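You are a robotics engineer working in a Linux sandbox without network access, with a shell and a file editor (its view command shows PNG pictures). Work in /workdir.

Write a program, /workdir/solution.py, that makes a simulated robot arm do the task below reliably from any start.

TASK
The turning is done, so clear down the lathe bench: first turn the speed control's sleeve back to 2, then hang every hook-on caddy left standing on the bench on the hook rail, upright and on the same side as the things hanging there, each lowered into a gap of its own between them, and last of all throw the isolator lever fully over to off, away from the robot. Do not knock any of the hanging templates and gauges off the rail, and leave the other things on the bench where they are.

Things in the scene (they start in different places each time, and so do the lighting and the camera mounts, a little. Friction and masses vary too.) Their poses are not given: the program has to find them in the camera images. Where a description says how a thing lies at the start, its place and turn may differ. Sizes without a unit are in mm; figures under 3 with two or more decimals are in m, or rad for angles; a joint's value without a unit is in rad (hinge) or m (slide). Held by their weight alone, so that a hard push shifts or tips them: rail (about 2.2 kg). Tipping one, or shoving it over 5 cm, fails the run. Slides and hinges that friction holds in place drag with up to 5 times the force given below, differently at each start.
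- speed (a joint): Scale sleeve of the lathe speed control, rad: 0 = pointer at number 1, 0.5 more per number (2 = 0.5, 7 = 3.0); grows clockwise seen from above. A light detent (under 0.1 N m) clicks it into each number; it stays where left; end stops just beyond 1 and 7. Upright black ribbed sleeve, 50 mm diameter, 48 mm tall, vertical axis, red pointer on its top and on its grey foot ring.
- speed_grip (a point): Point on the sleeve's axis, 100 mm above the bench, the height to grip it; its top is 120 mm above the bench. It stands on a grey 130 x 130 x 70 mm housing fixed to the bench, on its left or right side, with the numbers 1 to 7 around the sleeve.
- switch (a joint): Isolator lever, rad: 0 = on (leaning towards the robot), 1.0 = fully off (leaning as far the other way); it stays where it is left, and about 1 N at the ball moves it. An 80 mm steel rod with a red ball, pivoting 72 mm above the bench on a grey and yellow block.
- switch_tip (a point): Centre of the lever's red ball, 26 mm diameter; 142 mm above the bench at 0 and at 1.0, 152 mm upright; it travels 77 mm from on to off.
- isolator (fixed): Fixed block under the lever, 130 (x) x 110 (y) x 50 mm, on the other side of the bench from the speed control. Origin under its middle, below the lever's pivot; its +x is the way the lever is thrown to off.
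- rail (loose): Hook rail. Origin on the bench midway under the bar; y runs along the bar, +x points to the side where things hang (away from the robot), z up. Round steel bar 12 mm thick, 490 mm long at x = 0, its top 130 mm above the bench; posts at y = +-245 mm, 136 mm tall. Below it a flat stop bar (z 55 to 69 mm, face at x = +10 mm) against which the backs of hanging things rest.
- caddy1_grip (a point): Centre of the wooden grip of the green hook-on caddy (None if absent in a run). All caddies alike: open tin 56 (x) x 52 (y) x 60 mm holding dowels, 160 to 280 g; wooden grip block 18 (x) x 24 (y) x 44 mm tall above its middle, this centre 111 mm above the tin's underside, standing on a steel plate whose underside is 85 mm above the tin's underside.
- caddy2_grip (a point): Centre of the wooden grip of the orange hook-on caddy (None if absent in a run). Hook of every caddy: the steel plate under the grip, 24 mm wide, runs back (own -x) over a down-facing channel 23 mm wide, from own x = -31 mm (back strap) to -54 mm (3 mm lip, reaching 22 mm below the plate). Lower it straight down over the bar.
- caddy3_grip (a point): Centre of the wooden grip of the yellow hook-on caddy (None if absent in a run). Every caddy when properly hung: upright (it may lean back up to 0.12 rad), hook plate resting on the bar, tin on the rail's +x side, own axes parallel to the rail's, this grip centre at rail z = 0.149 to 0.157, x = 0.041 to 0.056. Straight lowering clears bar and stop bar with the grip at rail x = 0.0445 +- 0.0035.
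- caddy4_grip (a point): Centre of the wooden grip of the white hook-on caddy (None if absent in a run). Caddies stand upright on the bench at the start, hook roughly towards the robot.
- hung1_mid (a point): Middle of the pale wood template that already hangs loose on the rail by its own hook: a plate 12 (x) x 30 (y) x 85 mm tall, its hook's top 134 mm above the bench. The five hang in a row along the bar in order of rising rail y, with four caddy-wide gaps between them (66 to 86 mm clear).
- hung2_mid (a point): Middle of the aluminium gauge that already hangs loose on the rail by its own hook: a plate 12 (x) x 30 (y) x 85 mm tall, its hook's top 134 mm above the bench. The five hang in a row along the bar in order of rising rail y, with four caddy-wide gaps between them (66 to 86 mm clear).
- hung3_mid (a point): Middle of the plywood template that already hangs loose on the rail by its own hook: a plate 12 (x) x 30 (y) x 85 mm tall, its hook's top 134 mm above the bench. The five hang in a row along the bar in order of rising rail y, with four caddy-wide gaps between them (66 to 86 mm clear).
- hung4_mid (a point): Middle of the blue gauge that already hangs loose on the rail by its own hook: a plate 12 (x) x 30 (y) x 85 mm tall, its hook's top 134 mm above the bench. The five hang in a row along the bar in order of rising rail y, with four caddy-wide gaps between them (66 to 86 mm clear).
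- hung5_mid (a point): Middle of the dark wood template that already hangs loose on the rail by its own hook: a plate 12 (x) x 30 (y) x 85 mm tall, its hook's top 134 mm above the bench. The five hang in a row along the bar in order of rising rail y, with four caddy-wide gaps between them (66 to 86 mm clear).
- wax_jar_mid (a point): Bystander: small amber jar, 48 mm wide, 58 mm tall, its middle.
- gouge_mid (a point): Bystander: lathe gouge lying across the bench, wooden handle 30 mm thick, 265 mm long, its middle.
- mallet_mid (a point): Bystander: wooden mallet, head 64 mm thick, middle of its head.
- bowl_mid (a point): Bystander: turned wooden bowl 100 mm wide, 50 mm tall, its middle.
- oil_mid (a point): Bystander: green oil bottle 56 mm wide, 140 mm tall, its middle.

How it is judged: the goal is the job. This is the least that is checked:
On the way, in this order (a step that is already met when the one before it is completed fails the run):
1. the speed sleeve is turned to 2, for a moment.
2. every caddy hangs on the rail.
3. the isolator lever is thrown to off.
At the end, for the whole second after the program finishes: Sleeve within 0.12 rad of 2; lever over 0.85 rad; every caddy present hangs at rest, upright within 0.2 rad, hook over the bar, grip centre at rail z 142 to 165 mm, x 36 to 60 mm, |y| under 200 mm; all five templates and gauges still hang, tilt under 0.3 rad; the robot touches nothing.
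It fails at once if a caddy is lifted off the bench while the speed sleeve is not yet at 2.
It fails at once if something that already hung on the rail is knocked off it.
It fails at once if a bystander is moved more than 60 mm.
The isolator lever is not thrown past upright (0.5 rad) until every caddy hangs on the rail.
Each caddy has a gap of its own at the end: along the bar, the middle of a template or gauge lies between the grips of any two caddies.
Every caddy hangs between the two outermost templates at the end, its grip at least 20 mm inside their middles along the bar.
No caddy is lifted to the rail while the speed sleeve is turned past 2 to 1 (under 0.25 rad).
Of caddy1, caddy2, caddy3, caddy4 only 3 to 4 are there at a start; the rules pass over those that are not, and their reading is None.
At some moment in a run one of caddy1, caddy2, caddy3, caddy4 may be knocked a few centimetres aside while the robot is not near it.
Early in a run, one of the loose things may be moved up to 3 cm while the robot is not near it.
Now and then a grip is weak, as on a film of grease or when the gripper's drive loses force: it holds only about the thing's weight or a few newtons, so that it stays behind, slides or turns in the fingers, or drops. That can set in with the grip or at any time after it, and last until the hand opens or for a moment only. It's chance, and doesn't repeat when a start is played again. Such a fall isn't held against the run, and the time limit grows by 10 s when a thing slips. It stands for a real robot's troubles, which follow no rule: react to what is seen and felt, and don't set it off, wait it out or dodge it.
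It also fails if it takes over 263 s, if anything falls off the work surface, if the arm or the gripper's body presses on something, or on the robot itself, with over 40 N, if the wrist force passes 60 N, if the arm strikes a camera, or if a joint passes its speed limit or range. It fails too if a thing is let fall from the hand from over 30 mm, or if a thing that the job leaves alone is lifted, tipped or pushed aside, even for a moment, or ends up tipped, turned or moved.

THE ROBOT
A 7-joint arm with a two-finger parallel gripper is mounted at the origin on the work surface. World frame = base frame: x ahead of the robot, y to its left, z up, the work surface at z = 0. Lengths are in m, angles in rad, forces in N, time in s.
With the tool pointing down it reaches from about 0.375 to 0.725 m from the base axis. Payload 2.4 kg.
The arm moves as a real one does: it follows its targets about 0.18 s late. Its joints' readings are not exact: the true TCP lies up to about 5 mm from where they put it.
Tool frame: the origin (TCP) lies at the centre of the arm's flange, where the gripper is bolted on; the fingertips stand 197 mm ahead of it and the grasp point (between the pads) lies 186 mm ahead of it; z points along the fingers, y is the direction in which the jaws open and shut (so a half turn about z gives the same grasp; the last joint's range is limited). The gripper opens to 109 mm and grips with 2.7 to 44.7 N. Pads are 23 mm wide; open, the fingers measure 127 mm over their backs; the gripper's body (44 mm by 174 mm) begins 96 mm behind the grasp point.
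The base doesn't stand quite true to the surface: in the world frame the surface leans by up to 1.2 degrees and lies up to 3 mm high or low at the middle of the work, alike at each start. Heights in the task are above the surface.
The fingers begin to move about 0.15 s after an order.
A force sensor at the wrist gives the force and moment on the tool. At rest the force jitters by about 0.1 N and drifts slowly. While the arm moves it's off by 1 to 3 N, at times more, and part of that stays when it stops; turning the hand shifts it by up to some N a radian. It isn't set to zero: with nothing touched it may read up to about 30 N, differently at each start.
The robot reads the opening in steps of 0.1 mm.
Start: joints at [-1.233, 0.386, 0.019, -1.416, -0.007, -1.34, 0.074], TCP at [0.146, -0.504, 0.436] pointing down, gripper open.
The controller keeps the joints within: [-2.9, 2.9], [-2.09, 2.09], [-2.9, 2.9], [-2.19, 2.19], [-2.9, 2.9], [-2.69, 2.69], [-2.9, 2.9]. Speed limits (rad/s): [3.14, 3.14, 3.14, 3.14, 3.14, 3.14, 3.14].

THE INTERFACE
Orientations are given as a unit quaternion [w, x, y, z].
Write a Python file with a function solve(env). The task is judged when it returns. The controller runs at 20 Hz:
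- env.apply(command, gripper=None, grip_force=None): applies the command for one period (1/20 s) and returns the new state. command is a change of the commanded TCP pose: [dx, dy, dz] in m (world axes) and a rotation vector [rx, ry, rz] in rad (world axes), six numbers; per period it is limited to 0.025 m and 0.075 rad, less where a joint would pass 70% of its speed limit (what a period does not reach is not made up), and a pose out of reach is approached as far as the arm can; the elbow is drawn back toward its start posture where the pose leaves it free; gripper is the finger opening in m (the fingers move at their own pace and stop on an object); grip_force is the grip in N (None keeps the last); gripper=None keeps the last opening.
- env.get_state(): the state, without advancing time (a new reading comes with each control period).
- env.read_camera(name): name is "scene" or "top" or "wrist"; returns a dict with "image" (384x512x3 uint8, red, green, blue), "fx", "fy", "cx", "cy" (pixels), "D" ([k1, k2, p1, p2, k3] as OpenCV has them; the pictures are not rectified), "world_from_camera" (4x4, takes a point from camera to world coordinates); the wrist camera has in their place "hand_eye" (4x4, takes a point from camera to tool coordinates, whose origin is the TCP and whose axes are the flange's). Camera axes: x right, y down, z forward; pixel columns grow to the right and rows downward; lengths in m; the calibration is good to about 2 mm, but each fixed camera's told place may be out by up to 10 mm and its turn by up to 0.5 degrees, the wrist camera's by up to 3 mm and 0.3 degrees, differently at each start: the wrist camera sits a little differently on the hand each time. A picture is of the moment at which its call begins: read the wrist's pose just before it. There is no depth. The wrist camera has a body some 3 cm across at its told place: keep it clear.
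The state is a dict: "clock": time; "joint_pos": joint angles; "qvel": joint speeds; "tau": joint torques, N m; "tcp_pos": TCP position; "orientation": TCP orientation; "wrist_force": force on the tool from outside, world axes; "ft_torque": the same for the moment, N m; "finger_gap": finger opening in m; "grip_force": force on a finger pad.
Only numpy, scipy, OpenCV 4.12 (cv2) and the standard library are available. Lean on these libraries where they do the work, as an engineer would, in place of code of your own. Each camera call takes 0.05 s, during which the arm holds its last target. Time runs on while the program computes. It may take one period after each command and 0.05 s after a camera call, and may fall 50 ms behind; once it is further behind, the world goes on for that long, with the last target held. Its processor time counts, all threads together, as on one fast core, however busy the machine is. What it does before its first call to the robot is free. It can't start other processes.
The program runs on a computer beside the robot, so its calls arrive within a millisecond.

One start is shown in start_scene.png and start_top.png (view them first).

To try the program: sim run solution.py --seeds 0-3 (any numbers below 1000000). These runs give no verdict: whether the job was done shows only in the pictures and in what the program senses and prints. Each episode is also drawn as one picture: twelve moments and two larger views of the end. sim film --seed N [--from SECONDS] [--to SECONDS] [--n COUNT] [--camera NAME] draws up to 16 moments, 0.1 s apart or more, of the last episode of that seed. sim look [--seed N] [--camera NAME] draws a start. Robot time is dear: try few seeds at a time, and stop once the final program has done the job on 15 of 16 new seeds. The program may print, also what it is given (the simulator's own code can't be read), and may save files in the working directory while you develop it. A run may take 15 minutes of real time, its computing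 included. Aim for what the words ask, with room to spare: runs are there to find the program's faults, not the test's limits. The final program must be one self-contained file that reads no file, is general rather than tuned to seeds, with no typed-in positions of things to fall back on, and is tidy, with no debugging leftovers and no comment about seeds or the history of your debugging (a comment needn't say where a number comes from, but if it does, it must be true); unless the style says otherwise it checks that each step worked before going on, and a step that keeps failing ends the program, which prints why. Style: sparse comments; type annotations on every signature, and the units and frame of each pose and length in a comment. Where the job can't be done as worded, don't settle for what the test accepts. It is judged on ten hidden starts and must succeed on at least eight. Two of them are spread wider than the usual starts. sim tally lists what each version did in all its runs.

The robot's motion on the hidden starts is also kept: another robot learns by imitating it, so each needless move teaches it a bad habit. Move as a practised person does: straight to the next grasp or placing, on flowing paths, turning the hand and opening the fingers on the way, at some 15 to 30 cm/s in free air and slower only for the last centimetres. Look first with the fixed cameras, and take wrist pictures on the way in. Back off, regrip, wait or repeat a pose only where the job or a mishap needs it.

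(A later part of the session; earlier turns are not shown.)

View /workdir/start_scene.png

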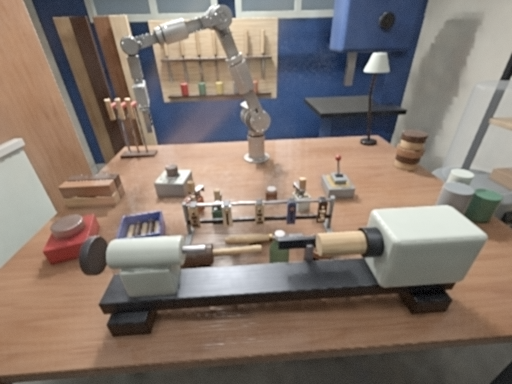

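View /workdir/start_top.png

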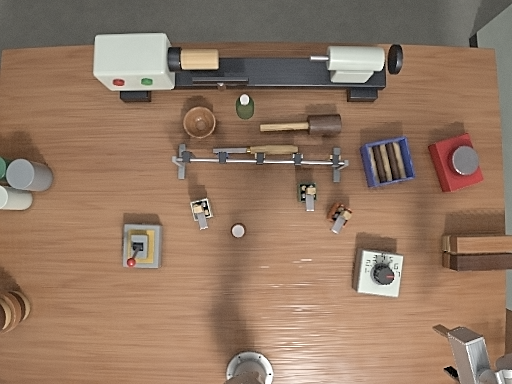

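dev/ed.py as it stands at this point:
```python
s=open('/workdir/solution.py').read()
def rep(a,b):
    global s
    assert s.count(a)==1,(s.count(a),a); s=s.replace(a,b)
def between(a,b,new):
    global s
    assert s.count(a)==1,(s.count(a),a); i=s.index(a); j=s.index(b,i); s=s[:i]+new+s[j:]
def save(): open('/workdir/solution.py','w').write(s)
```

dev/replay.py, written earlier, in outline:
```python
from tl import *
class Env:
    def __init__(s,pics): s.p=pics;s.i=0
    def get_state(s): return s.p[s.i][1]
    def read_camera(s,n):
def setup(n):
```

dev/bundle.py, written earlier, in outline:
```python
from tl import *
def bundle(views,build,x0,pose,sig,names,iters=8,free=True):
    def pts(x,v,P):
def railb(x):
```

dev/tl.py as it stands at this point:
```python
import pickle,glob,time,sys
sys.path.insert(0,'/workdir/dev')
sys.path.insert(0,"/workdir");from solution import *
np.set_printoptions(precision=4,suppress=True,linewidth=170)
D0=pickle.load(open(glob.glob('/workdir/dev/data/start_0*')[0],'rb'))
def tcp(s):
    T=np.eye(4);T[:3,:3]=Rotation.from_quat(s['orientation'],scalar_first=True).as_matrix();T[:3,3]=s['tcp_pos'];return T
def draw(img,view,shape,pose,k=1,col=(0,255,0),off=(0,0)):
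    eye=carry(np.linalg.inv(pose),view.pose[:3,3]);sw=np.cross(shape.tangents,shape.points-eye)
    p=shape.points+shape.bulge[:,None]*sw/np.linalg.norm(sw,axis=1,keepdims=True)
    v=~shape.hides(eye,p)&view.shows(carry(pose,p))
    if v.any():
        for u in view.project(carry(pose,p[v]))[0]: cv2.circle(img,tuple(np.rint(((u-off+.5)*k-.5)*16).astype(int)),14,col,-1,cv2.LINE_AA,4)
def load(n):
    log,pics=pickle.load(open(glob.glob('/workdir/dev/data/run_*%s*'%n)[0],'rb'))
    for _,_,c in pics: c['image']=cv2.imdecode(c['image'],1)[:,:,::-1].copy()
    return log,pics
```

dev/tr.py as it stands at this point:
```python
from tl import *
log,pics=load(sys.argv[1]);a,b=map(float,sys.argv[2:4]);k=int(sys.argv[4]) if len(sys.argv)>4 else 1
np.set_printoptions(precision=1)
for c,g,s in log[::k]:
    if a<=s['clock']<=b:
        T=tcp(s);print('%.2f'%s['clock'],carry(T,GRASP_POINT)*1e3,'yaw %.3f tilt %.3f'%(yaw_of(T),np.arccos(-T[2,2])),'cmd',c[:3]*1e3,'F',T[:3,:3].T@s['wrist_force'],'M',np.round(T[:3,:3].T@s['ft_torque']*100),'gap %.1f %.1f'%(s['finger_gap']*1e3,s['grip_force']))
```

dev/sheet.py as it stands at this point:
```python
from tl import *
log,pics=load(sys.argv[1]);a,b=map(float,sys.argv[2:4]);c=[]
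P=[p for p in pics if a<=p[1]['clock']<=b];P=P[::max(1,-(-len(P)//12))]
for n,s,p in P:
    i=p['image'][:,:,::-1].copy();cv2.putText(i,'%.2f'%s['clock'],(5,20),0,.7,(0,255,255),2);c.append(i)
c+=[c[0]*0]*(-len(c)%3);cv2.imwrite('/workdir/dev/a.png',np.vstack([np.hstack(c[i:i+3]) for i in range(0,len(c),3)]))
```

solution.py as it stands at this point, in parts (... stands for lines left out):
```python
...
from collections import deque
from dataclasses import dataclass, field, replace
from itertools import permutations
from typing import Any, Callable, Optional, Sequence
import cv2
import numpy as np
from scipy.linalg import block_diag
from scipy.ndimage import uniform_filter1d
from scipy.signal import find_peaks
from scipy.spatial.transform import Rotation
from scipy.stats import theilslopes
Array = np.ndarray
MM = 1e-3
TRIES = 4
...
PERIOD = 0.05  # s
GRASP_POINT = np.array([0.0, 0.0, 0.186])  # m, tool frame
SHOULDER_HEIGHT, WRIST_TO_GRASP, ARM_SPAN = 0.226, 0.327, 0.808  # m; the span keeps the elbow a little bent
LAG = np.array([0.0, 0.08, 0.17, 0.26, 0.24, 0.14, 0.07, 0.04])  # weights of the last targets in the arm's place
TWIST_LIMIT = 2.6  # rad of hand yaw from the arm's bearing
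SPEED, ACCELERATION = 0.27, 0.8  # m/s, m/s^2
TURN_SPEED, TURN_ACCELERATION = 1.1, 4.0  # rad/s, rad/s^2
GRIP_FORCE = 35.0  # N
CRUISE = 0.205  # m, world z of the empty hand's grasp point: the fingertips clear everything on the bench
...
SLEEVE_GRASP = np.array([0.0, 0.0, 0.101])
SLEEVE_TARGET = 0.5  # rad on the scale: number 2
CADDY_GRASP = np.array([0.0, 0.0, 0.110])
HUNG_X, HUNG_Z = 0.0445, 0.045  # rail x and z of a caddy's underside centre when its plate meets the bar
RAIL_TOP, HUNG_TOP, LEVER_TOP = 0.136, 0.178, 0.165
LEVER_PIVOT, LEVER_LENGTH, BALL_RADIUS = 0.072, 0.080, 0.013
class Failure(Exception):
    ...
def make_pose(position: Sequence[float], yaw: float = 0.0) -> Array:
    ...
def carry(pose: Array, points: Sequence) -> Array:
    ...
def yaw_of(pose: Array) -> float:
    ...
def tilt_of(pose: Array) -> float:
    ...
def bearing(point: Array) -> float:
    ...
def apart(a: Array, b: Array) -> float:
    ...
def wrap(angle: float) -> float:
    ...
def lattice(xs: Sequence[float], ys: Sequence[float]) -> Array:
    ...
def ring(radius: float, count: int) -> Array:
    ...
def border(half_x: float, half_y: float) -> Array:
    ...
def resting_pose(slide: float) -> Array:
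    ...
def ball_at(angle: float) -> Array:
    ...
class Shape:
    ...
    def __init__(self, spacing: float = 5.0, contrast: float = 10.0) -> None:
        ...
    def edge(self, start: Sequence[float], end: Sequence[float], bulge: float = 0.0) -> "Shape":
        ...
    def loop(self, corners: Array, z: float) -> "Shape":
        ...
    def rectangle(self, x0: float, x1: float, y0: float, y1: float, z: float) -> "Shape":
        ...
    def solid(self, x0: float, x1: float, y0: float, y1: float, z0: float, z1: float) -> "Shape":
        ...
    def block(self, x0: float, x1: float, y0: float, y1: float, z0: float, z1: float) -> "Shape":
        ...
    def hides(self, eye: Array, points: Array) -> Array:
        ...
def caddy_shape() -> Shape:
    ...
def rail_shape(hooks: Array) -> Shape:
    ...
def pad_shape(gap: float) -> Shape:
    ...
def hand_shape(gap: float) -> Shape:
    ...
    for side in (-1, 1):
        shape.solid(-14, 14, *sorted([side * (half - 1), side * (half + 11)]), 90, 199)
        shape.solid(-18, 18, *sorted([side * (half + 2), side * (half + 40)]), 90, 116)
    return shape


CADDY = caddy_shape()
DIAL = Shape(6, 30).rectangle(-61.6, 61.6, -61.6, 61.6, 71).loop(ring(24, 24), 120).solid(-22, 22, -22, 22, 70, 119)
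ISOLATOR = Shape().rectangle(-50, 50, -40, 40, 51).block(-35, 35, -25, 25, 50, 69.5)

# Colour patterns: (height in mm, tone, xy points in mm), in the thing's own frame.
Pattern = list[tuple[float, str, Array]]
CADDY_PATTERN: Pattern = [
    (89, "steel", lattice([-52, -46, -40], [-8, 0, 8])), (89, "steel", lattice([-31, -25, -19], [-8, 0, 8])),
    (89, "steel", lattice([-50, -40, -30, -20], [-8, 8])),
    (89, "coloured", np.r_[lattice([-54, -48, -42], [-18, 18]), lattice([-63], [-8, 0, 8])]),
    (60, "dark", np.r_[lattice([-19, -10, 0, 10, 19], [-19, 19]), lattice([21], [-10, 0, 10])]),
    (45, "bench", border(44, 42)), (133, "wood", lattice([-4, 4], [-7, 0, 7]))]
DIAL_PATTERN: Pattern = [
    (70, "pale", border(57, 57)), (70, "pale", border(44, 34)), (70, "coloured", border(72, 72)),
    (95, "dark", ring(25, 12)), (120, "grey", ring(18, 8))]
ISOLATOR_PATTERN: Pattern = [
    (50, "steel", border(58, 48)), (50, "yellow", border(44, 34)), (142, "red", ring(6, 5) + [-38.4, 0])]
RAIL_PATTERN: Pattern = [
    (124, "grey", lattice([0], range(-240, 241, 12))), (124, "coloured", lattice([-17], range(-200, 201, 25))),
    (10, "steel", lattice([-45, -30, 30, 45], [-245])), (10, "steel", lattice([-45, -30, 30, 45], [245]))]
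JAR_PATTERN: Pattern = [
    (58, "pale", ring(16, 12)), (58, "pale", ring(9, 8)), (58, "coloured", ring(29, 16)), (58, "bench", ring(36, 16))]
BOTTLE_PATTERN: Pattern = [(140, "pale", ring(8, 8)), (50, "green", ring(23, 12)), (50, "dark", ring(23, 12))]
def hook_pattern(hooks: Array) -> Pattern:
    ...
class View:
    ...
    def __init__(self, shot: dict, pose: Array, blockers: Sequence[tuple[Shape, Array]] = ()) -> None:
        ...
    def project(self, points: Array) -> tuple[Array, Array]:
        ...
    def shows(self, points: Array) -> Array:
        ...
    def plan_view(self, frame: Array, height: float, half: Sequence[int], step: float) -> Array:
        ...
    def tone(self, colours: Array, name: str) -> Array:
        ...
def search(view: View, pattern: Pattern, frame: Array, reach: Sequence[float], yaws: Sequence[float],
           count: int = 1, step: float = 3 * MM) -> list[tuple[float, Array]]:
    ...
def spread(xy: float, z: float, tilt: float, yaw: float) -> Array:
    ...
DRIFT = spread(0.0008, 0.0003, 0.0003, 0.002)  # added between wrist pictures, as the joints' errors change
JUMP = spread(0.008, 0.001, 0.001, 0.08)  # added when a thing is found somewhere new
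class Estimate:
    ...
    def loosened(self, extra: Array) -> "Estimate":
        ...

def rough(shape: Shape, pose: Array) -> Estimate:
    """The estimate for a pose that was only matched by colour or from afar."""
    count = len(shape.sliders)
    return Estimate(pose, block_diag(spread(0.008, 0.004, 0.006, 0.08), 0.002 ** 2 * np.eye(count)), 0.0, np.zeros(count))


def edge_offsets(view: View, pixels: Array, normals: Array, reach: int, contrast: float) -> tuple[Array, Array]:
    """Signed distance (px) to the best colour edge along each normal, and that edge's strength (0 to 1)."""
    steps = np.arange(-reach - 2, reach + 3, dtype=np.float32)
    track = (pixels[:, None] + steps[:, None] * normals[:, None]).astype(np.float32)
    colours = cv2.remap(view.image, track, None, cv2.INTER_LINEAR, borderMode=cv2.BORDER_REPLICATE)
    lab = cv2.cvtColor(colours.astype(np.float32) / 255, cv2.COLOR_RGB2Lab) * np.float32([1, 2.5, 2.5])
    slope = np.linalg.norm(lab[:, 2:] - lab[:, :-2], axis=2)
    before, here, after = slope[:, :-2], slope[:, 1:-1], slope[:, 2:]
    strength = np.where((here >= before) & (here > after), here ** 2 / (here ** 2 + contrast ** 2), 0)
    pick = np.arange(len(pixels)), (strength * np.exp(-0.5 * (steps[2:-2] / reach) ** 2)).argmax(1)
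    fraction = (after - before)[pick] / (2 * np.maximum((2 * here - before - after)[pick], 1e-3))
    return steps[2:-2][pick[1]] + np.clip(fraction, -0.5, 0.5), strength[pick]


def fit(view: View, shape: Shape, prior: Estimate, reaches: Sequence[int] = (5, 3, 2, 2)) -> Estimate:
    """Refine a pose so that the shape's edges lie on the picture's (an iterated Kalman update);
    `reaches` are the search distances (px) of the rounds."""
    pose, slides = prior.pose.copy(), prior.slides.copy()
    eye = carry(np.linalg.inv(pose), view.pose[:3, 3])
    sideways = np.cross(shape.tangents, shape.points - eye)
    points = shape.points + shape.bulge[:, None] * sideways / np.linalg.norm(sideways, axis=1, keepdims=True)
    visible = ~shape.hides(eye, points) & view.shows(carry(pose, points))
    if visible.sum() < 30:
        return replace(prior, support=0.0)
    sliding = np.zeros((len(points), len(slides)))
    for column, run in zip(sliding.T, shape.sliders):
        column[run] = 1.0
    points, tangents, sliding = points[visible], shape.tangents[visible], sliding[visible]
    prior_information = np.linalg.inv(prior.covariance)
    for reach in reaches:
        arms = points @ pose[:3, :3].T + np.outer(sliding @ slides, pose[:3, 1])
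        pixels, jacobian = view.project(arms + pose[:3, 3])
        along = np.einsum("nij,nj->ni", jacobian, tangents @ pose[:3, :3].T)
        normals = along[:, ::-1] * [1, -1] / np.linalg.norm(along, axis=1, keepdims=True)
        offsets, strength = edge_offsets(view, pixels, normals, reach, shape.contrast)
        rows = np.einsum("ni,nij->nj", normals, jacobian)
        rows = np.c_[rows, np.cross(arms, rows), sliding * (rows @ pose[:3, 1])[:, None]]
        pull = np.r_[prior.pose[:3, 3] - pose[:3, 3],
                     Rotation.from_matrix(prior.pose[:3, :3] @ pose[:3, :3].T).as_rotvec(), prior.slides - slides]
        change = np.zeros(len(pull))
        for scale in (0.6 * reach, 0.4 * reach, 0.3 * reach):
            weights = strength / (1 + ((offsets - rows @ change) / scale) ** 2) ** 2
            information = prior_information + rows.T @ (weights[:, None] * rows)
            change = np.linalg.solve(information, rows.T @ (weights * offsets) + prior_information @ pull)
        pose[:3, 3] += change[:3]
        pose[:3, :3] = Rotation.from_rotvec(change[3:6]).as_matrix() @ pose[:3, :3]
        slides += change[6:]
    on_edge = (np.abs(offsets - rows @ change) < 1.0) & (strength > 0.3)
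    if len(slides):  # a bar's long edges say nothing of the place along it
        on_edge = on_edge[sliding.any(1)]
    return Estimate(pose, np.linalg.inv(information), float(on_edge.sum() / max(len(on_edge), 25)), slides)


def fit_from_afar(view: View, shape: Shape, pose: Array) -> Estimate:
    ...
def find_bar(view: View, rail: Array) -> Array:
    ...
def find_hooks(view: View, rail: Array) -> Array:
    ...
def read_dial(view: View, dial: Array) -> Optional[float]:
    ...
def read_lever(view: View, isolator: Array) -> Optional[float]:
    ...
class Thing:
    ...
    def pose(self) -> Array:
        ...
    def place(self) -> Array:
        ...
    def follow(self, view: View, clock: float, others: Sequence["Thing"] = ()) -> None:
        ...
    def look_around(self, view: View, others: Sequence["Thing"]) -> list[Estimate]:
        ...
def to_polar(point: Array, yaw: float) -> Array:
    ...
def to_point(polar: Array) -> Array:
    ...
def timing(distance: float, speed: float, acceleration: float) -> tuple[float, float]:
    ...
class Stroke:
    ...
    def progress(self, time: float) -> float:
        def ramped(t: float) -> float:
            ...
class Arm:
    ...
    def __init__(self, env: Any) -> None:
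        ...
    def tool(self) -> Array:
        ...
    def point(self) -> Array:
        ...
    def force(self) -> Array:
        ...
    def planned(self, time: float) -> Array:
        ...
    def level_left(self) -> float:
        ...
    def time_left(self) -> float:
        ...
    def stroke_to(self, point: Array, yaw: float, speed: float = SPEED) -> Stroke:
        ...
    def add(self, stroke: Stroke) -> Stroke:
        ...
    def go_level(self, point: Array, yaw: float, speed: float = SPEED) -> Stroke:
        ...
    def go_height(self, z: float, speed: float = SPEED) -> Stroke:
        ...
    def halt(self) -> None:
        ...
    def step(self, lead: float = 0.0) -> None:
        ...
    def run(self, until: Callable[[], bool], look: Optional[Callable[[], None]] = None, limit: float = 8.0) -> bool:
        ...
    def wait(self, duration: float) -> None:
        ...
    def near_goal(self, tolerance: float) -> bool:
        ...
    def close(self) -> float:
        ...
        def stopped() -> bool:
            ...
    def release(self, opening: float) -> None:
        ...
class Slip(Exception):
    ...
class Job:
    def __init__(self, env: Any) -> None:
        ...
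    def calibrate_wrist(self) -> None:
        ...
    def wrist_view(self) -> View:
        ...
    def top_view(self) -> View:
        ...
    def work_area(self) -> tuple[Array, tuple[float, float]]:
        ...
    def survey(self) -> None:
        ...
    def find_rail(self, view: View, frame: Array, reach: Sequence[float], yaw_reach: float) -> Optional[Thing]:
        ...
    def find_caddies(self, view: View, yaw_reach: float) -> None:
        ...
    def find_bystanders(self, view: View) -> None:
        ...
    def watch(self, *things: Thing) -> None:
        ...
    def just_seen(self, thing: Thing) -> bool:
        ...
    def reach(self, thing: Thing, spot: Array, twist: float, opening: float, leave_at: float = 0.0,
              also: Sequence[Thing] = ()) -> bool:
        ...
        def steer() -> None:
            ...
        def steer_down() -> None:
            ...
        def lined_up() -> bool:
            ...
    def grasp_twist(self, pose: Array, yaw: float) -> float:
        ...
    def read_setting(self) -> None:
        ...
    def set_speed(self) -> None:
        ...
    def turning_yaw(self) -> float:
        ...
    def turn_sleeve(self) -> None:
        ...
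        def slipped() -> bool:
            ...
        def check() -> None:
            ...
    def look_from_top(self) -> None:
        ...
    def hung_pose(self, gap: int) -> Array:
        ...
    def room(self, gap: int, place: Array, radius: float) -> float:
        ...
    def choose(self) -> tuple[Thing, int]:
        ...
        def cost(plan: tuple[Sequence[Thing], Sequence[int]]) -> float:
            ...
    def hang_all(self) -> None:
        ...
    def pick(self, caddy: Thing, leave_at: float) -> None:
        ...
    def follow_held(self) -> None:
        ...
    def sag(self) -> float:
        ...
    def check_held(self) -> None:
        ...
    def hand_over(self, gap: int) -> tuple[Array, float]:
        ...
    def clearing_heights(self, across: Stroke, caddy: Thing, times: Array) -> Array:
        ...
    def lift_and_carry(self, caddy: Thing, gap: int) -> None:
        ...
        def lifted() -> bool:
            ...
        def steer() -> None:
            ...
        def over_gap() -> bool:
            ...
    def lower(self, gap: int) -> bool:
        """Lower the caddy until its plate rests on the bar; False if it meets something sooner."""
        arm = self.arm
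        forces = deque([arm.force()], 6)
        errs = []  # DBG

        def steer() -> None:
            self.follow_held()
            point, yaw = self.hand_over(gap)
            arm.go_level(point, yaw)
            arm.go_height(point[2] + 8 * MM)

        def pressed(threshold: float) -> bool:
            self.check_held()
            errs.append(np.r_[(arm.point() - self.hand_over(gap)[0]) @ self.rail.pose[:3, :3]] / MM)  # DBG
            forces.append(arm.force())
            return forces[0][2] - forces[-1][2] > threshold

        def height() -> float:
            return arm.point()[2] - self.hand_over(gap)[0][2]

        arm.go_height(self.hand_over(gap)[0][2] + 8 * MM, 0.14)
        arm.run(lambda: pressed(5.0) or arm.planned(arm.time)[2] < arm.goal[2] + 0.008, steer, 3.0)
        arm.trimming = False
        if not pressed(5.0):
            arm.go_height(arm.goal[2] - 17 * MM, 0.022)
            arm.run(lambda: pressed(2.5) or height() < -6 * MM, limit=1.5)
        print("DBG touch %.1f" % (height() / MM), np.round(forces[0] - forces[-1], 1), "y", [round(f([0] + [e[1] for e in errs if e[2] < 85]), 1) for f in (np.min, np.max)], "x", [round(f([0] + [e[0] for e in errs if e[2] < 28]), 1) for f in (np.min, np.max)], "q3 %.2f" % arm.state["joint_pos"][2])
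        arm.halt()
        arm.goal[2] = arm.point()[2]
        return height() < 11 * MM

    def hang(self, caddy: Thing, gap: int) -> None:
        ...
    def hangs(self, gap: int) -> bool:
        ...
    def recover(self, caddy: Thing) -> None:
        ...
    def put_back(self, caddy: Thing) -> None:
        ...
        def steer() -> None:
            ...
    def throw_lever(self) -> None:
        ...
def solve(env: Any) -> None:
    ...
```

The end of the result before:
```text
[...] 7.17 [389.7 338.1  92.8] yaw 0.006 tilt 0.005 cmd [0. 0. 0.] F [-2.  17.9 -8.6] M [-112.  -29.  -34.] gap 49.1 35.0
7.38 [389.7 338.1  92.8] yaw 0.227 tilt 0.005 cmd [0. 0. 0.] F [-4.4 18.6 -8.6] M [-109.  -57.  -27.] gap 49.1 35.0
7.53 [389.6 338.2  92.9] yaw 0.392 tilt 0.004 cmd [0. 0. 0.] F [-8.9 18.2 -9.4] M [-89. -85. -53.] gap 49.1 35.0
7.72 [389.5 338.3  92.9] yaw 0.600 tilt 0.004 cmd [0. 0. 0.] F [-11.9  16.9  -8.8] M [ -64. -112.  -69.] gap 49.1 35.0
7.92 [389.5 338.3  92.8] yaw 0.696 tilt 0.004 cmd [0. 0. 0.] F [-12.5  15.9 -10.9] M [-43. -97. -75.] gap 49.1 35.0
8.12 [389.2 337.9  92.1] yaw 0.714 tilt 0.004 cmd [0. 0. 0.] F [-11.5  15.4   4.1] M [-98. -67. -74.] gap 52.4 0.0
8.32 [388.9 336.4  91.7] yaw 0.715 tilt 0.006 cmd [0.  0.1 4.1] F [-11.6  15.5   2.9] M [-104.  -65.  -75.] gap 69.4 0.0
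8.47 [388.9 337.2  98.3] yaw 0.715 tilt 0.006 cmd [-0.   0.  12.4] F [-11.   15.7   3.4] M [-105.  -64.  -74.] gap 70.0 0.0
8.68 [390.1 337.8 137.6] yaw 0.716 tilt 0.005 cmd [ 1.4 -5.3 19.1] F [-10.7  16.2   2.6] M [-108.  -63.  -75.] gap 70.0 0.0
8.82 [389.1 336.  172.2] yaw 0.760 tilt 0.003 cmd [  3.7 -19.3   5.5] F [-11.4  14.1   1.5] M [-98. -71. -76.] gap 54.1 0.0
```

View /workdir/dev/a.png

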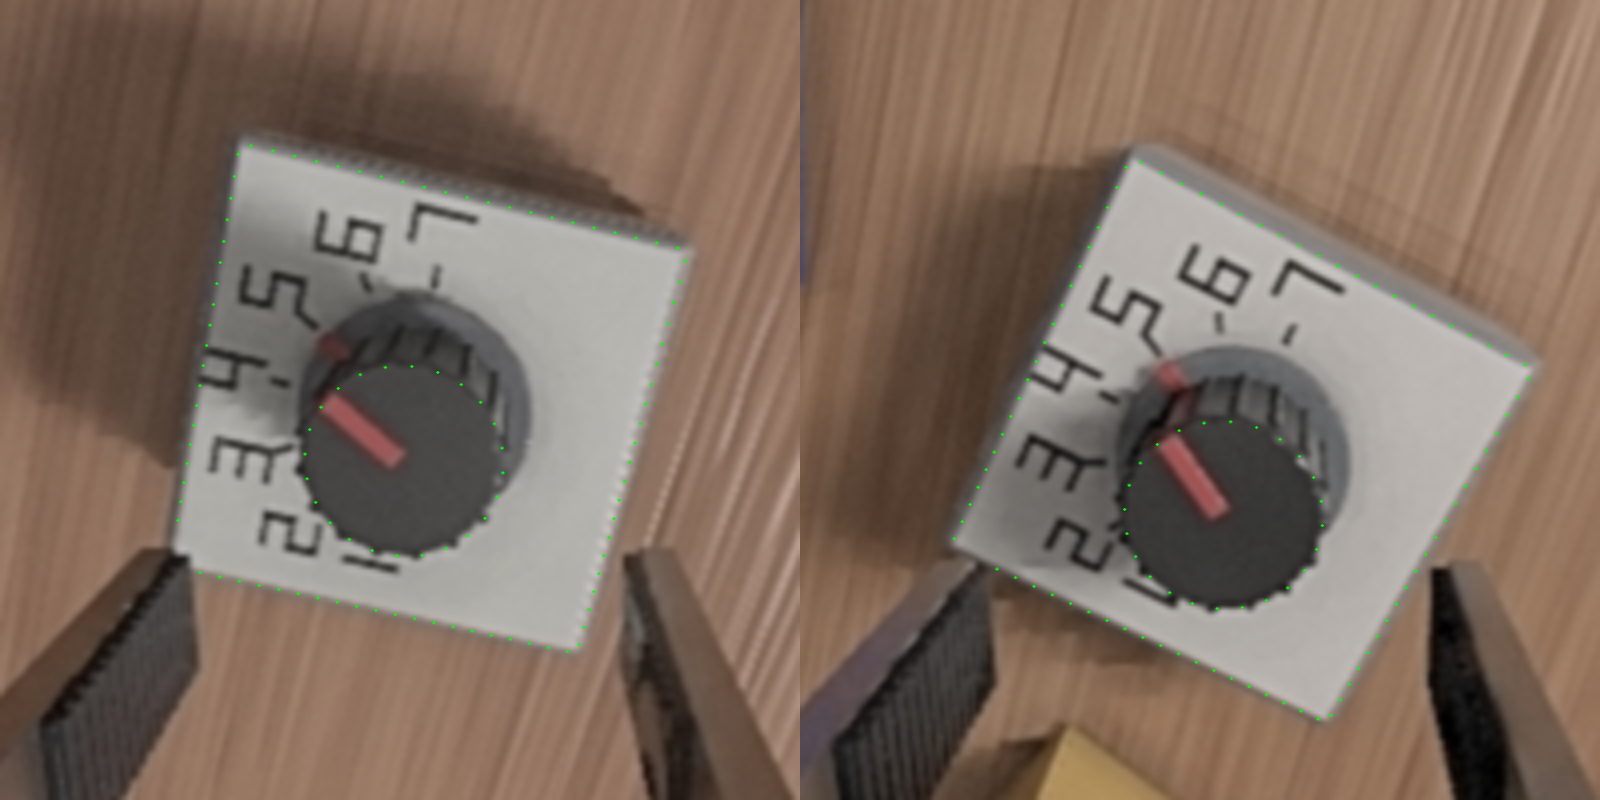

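```bash
cd /workdir/dev; python3 - <<'E'
from ed import *
rep('''def edge_offsets(view: View, pixels: Array, normals: Array, reach: int, contrast: float) -> tuple[Array, Array]:
    """Signed distance (px) to the best colour edge along each normal, and that edge's strength (0 to 1)."""''','''def edge_offsets(view: View, pixels: Array, normals: Array, reach: int, contrast: float) -> tuple[Array, Array]:
    """Signed distance (px) to the best colour edge along each normal, and that edge's strength (0 to 1)."""''')
rep("(strength > 0.3)","(strength > 40 / (40 + shape.contrast ** 2))")
between("DIAL = Shape(6, 30)","ISOLATOR =",'''DIAL = Shape(6, 25).rectangle(-61.6, 61.6, -61.6, 61.6, 71).loop(ring(24, 24), 120).loop(ring(32, 32), 73)
DIAL.solid(-26, 26, -12, 12, 70, 116).solid(-12, 12, -26, 26, 70, 116).solid(-21, 21, -21, 21, 70, 116)
''')
between("        def pressed(threshold","        def height()",'''        def pressed() -> bool:
            self.check_held()
            errs.append(np.r_[(arm.point() - self.hand_over(gap)[0]) @ self.rail.pose[:3, :3]] / MM)  # DBG
            forces.append(arm.force()[2])
            return np.median(forces) - forces[-1] > (2.5 if height() < 10 * MM else 5.0)  # noisier at speed

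''')
rep("forces = deque([arm.force()], 6)","forces = deque([arm.force()[2]], 11)  # N, along the fingers")
rep("arm.run(lambda: pressed(5.0) or","arm.run(lambda: pressed() or")
rep("if not pressed(5.0):","if not pressed():")
rep("pressed(2.5) or","pressed() or")
rep("np.round(forces[0] - forces[-1], 1)","round(np.median(forces) - forces[-1], 1)")
save()
E
cat > b3.py <<'E'
from replay import *
from bundle import bundle
for n in sys.argv[1:]:
    log,pics=load(n);e=Env(pics);j=Job(e);V=[];S=[]
    for i in range(2,len(pics)):
        if pics[i][0]!='wrist':break
        e.i=i;v=j.wrist_view()
        if pics[i][1]['finger_gap']>.07: j.dial.follow(v,i);S.append(round(j.dial.estimate.support,2) if j.dial.fixed_at==i else 0)
        if v.shows(carry(j.dial.pose,DIAL.points)).mean()>.5: V.append(v)
    print(n,(j.dial.place*1e3).round(1),S)
    bundle(V,lambda x:Shape(6,25).rectangle(-x[0],x[0],-x[0],x[0],71).loop(ring(x[1],24),120).loop(ring(x[2],32),x[3]).solid(-26, 26, -12, 12, 70, 116).solid(-12, 12, -26, 26, 70, 116).solid(-21, 21, -21, 21, 70, 116),[61.6,24,32,73],j.dial.pose,[2]*4,'h r R z')
E
python3 b3.py 1266 1298 0008 5872 5080 2893 | sed 's/support .*//' | grep -v '^ [01]\.\|off rms'; python3 - <<'E'
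from tl import *
log,pics=load('0008');F=np.array([s['wrist_force'] for _,_,s in log]);t=np.array([s['clock'] for _,_,s in log])
from scipy.ndimage import median_filter
d=np.linalg.norm(F-median_filter(F,(21,1)),axis=1)
for i in np.where(d>7)[0]: print(round(t[i],2),d[i].round(1))
E
```

```text
1266 [ 366.3 -409.9   -1.9] [0.75, 0.81, 0.75, 0.74, 0.66, 0.64, 0.65, 0.65, 0.64, 0.69, 0.67]
[ 366.1967 -410.5452    0.3847] [-0.0011  0.0066  0.0525] 
{'h': 61.12, 'r': 23.84, 'R': 32.93, 'z': 72.15}
1298 [ 428.2 -379.4   -2.9] [0, 0, 0.68, 0.73, 0.83, 0.78, 0.82, 0.85, 0.81, 0.84, 0.84, 0.85]
[ 428.3339 -380.3681   -0.6903] [-0.0082  0.0041 -0.1991] 
{'h': 61.15, 'r': 23.69, 'R': 33.11, 'z': 72.65}
0008 [388.7 338.6  -8.4] [0, 0, 0, 0, 0, 0, 0, 0, 0, 0, 0, 0, 0, 0, 0, 0, 0.78, 0.81, 0.81, 0.75]
[388.3333 337.3553  -5.6749] [-0.006   0.0104  0.1977] 
{'h': 60.82, 'r': 23.8, 'R': 32.97, 'z': 72.56}
5872 [459.6 478.3  -9.6] [0, 0, 0, 0, 0, 0, 0, 0, 0, 0, 0, 0, 0, 0, 0, 0, 0, 0, 0, 0.78, 0.79, 0.79, 0.73]
[459.0916 477.3378  -8.2017] [-0.0136  0.0094 -0.0429] 
{'h': 61.14, 'r': 23.64, 'R': 33.26, 'z': 72.49}
5080 [ 486.7 -406.8   -2.6] [0, 0, 0, 0.68, 0.73, 0.82, 0.82, 0.81, 0.75]
[ 486.355  -406.943    -1.1526] [0.0102 0.0028 0.3061] 
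{'h': 61.05, 'r': 23.39, 'R': 33.23, 'z': 72.24}
2893 [460.5 367.5  -6.4] [0, 0, 0, 0, 0, 0, 0, 0, 0, 0, 0, 0, 0, 0, 0, 0, 0, 0.6, 0.61, 0.61, 0.55, 0]
[460.3841 367.482   -5.8522] [-0.0118  0.0156 -0.019 ] 
{'h': 60.7, 'r': 23.32, 'R': 32.99, 'z': 72.45}
14.02 8.8
14.12 9.3
19.98 7.3
20.08 7.5
26.08 8.8
26.18 8.5
35.22 15.4
35.28 27.5
35.33 12.8
```

```bash
cd /workdir/dev; python3 - <<'E'
from ed import *
rep("rectangle(-61.6, 61.6, -61.6, 61.6, 71).loop(ring(24, 24), 120).loop(ring(32, 32), 73)","rectangle(-61.1, 61.1, -61.1, 61.1, 71).loop(ring(23.8, 24), 120).loop(ring(33, 32), 72.4)")
save()
E
python3 b3.py 1266 2893 0008| grep '^[0-9]'; python3 tr.py 0008 34.3 37.6; python3 sheet.py 0008 34.2 38
```

View /workdir/dev/a.png

```text
1266 [ 366.6 -410.1   -0.2] [0.81, 0.89, 0.87, 0.77, 0.7, 0.76, 0.74, 0.74, 0.74, 0.75, 0.74]
2893 [461.2 368.5  -7.9] [0, 0, 0, 0, 0, 0, 0, 0, 0, 0, 0, 0, 0, 0, 0, 0, 0, 0.76, 0.78, 0.84, 0.79, 0.84]
0008 [388.7 338.   -6.2] [0, 0, 0, 0, 0, 0, 0, 0, 0, 0, 0, 0, 0, 0, 0, 0, 0.85, 0.92, 0.87, 0.89]
34.33 [ 357.2 -406.9  205.3] yaw 1.318 tilt 0.004 cmd [-2.5 -0.5 -7.5] F [-19.    7.6   1.7] M [ -56. -110.  -82.] gap 0.5 0.0
34.38 [ 350.2 -408.4  202.6] yaw 1.314 tilt 0.005 cmd [-0.8 -0.1 -8.4] F [-19.5   7.    2.1] M [ -55. -112.  -83.] gap 0.5 0.0
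34.42 [ 344.5 -409.5  198.1] yaw 1.311 tilt 0.005 cmd [ -0.    0.  -12.8] F [-19.4   6.9   3.1] M [ -55. -112.  -82.] gap 0.5 0.0
34.52 [ 338.6 -410.3  185.8] yaw 1.307 tilt 0.008 cmd [  0.1  -0.1 -12.5] F [-18.9   7.9   2.8] M [ -57. -112.  -82.] gap 0.5 0.0
34.58 [ 337.4 -410.6  179.4] yaw 1.307 tilt 0.009 cmd [ 0.  -0.1 -7.8] F [-18.4   8.2   2.9] M [ -59. -111.  -83.] gap 0.5 0.0
34.62 [ 336.8 -410.7  171.9] yaw 1.307 tilt 0.009 cmd [-0.  -0.  -5.8] F [-19.    8.6   2.4] M [ -59. -111.  -82.] gap 0.5 0.0
34.67 [ 336.2 -410.8  164.1] yaw 1.307 tilt 0.009 cmd [-0.   0.  -2.9] F [-18.8   8.6   4. ] M [ -58. -109.  -82.] gap 0.5 0.0
34.73 [ 335.7 -410.8  157.2] yaw 1.307 tilt 0.008 cmd [-0.   0.  -0.6] F [-18.9   8.6   3. ] M [ -58. -109.  -82.] gap 0.5 0.0
34.77 [ 335.3 -410.9  151.7] yaw 1.306 tilt 0.008 cmd [-0.   0.  -0.1] F [-19.6   8.7   3. ] M [ -59. -111.  -83.] gap 0.5 0.0
34.83 [ 335.  -410.9  147.7] yaw 1.306 tilt 0.007 cmd [ 0.   0.  -0.1] F [-19.8   9.    3.1] M [ -59. -110.  -83.] gap 0.5 0.0
34.88 [ 335.  -410.7  144.8] yaw 1.306 tilt 0.007 cmd [ 0.5 -0.1 -0.1] F [-19.    8.4   2.9] M [ -59. -111.  -82.] gap 0.5 0.0
34.92 [ 335.1 -410.5  142.9] yaw 1.307 tilt 0.006 cmd [ 2.8 -0.9  0. ] F [-19.1   8.6   3.1] M [ -60. -110.  -83.] gap 0.5 0.0
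34.98 [ 335.6 -410.4  141.6] yaw 1.307 tilt 0.006 cmd [ 5.1 -1.6  0. ] F [-18.4   8.2   2.6] M [ -58. -111.  -84.] gap 0.5 0.0
35.02 [ 336.4 -410.   140.1] yaw 1.307 tilt 0.004 cmd [ 5.7 -1.7  0. ] F [-18.5   7.9   3.2] M [ -53. -107.  -82.] gap 0.5 0.0
35.08 [ 338.5 -410.9  139.2] yaw 1.306 tilt 0.004 cmd [ 5.7 -1.7  0. ] F [-19.1   7.7   3.4] M [ -54. -113.  -82.] gap 0.5 0.0
35.12 [ 342.2 -412.4  138.8] yaw 1.305 tilt 0.003 cmd [ 5.7 -1.6  0. ] F [-18.8   8.1   3.1] M [ -57. -111.  -83.] gap 0.5 0.0
35.17 [ 345.1 -413.5  138.8] yaw 1.310 tilt 0.003 cmd [ 5.8 -1.6  0. ] F [-16.7   2.9  -1. ] M [ 53. -64. -84.] gap 0.5 3.0
35.23 [ 345.4 -413.8  138.9] yaw 1.306 tilt 0.013 cmd [ 5.8 -1.5  0. ] F [-12.   -3.9  -8.9] M [179.  27. -92.] gap 0.5 6.3
35.27 [ 346.4 -414.2  139.4] yaw 1.305 tilt 0.023 cmd [ 5.8 -1.5  0. ] F [ -8.9 -11.3 -18.5] M [317. 106. -97.] gap 0.5 10.0
35.33 [ 351.2 -417.8  140.1] yaw 1.303 tilt 0.020 cmd [ 5.9 -1.4  0. ] F [-15.7  -3.6  -7.7] M [154. -47. -89.] gap 0.5 5.3
35.38 [ 360.9 -423.   140.2] yaw 1.303 tilt 0.009 cmd [ 5.9 -1.4  0. ] F [-18.    1.3  -4.4] M [  53. -101.  -86.] gap 0.5 3.2
35.42 [ 368.6 -425.1  140.1] yaw 1.304 tilt 0.007 cmd [ 5.9 -1.3  0. ] F [-18.2   4.4  -3. ] M [  24. -105.  -86.] gap 0.5 2.4
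35.48 [ 375.  -426.5  139.9] yaw 1.304 tilt 0.006 cmd [ 5.9 -1.3  0. ] F [-18.4   5.5  -1.3] M [  14. -109.  -85.] gap 0.5 2.1
35.52 [ 381.3 -427.9  139.7] yaw 1.304 tilt 0.006 cmd [ 5.8 -1.2  0. ] F [-19.5   5.3  -0.9] M [   4. -111.  -84.] gap 0.5 1.8
35.58 [ 387.4 -429.3  139.5] yaw 1.304 tilt 0.006 cmd [ 4.4 -0.9  0. ] F [-20.2   4.3  -1. ] M [  -2. -117.  -83.] gap 0.5 1.6
35.62 [ 393.3 -430.7  139.4] yaw 1.305 tilt 0.006 cmd [ 1.9 -0.5  0. ] F [-19.9   4.9  -0.3] M [ -10. -124.  -84.] gap 0.5 1.5
35.67 [ 398.6 -431.9  139.3] yaw 1.304 tilt 0.006 cmd [ 1.2 -0.3  0. ] F [-20.8   5.7   1. ] M [ -12. -143.  -82.] gap 0.5 1.4
35.73 [ 402.8 -432.8  139. ] yaw 1.300 tilt 0.006 cmd [ 1.2 -0.3  0. ] F [-21.8   5.9   1.5] M [  -9. -168.  -80.] gap 0.5 1.4
35.77 [ 405.8 -433.2  138.6] yaw 1.301 tilt 0.005 cmd [ 1.2 -0.3  0. ] F [-22.4   5.3   3.6] M [  -4. -178.  -81.] gap 0.5 1.5
35.83 [ 408.5 -433.   138.3] yaw 1.301 tilt 0.004 cmd [ 1.2 -0.3  0. ] F [-22.8   5.8   4.2] M [  -1. -176.  -81.] gap 0.5 1.5
35.88 [ 411.  -432.6  138. ] yaw 1.302 tilt 0.002 cmd [ 1.2 -0.3  0. ] F [-21.7   5.2   4.5] M [   4. -170.  -80.] gap 0.5 1.6
35.92 [ 413.2 -432.3  137.9] yaw 1.304 tilt 0.001 cmd [ 1.2 -0.3  0. ] F [-21.5   4.9   4.4] M [   9. -166.  -81.] gap 0.5 1.7
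35.98 [ 414.9 -432.1  137.8] yaw 1.305 tilt 0.001 cmd [ 1.2 -0.3  0. ] F [-21.9   4.7   4.5] M [  21. -168.  -79.] gap 0.5 1.8
36.02 [ 416.6 -432.   137.8] yaw 1.305 tilt 0.001 cmd [ 0.7 -0.2  0. ] F [-20.8   4.6   5.2] M [  26. -162.  -81.] gap 0.5 1.8
36.08 [ 418.3 -431.9  137.9] yaw 1.306 tilt 0.001 cmd [ 0.1 -0.   0. ] F [-20.6   4.5   5.1] M [  30. -156.  -80.] gap 0.5 1.8
36.12 [ 419.3 -431.8  137.9] yaw 1.307 tilt 0.002 cmd [0. 0. 0.] F [-21.2   3.1   5.1] M [  62. -165.  -82.] gap 0.5 2.6
36.17 [ 419.3 -431.9  137.9] yaw 1.307 tilt 0.003 cmd [0. 0. 0.] F [-20.8   2.1   4. ] M [  75. -152.  -81.] gap 0.5 2.9
36.23 [ 419.3 -431.9  137.9] yaw 1.307 tilt 0.004 cmd [0. 0. 0.] F [-21.1   1.6   3.8] M [  87. -154.  -81.] gap 0.5 3.2
36.27 [ 419.4 -431.8  137.9] yaw 1.307 tilt 0.004 cmd [0. 0. 0.] F [-20.9   1.    3.8] M [  95. -158.  -80.] gap 0.5 3.4
36.33 [ 419.4 -431.9  137.9] yaw 1.307 tilt 0.005 cmd [0. 0. 0.] F [-21.2   0.9   3.5] M [  99. -159.  -80.] gap 0.5 3.5
36.38 [ 419.4 -431.8  137.9] yaw 1.307 tilt 0.005 cmd [0. 0. 0.] F [-21.5   0.9   3.7] M [ 102. -164.  -81.] gap 0.5 3.6
36.42 [ 419.4 -431.8  137.9] yaw 1.307 tilt 0.005 cmd [0. 0. 0.] F [-21.7   0.6   3.6] M [ 105. -168.  -80.] gap 0.5 3.7
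36.48 [ 419.4 -431.8  137.9] yaw 1.308 tilt 0.006 cmd [0. 0. 0.] F [-21.9   0.4   3.6] M [ 108. -171.  -80.] gap 0.5 3.7
36.52 [ 419.4 -431.8  137.9] yaw 1.308 tilt 0.006 cmd [0. 0. 0.] F [-21.8   0.3   3.6] M [ 110. -170.  -81.] gap 0.5 3.8
36.58 [ 419.4 -431.8  137.9] yaw 1.308 tilt 0.006 cmd [0. 0. 0.] F [-21.8   0.3   3.3] M [ 112. -169.  -81.] gap 0.5 3.9
36.62 [ 419.4 -431.8  137.9] yaw 1.308 tilt 0.006 cmd [0. 0. 0.] F [-21.6  -0.    2.8] M [ 113. -168.  -80.] gap 0.5 3.9
36.67 [ 419.4 -431.8  137.9] yaw 1.308 tilt 0.006 cmd [-0.5  0.1  0. ] F [-21.6  -0.1   2.9] M [ 115. -166.  -81.] gap 0.5 4.0
36.73 [ 419.4 -431.9  137.9] yaw 1.308 tilt 0.006 cmd [-3.   0.7  0. ] F [-21.2  -0.3   2.5] M [ 117. -164.  -81.] gap 0.5 4.1
36.77 [ 419.4 -431.9  137.9] yaw 1.308 tilt 0.006 cmd [-5.2  1.3  0.3] F [-21.1   0.2   1.8] M [ 115. -154.  -82.] gap 0.5 4.0
36.83 [ 419.3 -431.9  137.8] yaw 1.308 tilt 0.004 cmd [-4.6  1.2  1.9] F [-21.    2.2   0.3] M [  70. -149.  -82.] gap 0.5 3.1
36.88 [ 419.2 -431.6  137.9] yaw 1.309 tilt 0.001 cmd [-2.   0.5  4.6] F [-21.6   6.1   3.2] M [ -14. -157.  -81.] gap 0.5 0.9
36.92 [ 419.8 -428.8  138.8] yaw 1.311 tilt 0.008 cmd [-0.2  0.   7.7] F [-20.9   7.9   2.5] M [ -53. -125.  -84.] gap 0.5 0.0
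36.98 [ 420.3 -424.9  141. ] yaw 1.317 tilt 0.012 cmd [ 0.   0.  10.2] F [-19.2   7.8   3.6] M [ -56. -116.  -83.] gap 0.5 0.0
37.02 [ 419.9 -422.4  145.6] yaw 1.323 tilt 0.013 cmd [-0.   0.  11.4] F [-18.5   8.2   2.5] M [ -62. -104.  -82.] gap 0.5 0.0
37.08 [ 417.  -422.3  151.9] yaw 1.323 tilt 0.011 cmd [ 0.   0.  10.9] F [-18.9   8.9   3.8] M [ -58. -112.  -83.] gap 0.5 0.0
37.12 [ 414.1 -422.9  160.3] yaw 1.320 tilt 0.010 cmd [0. 0. 9.] F [-19.2   8.2   3.4] M [ -56. -110.  -83.] gap 0.5 0.0
37.17 [ 412.3 -424.6  169.8] yaw 1.316 tilt 0.010 cmd [0.  0.  6.1] F [-19.2   8.    2.4] M [ -58. -111.  -82.] gap 0.5 0.0
37.23 [ 411.  -425.9  179. ] yaw 1.314 tilt 0.008 cmd [0.  0.  3.1] F [-20.2   7.5   0.9] M [ -51. -119.  -82.] gap 0.5 0.0
37.27 [ 411.4 -425.6  187. ] yaw 1.314 tilt 0.010 cmd [0.  0.  0.9] F [-19.3   8.3   1.1] M [ -60. -109.  -82.] gap 0.5 0.0
37.33 [ 411.5 -425.5  193.1] yaw 1.314 tilt 0.010 cmd [0. 0. 0.] F [-18.7   8.2   1.5] M [ -59. -111.  -82.] gap 0.5 0.0
37.38 [ 411.  -425.8  197.3] yaw 1.314 tilt 0.009 cmd [0. 0. 0.] F [-18.9   8.4   2.3] M [ -59. -111.  -83.] gap 0.5 0.0
37.48 [ 409.5 -426.6  201.5] yaw 1.312 tilt 0.007 cmd [0. 0. 0.] F [-19.1   8.3   2.5] M [ -60. -112.  -83.] gap 0.5 0.0
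37.52 [ 409.  -426.9  202.4] yaw 1.311 tilt 0.006 cmd [0. 0. 0.] F [-19.3   8.6   2. ] M [ -60. -112.  -84.] gap 0.5 0.0
37.58 [ 408.6 -427.2  203. ] yaw 1.310 tilt 0.005 cmd [0. 0. 0.] F [-19.5   8.6   2.7] M [ -61. -112.  -84.] gap 0.5 0.0
```

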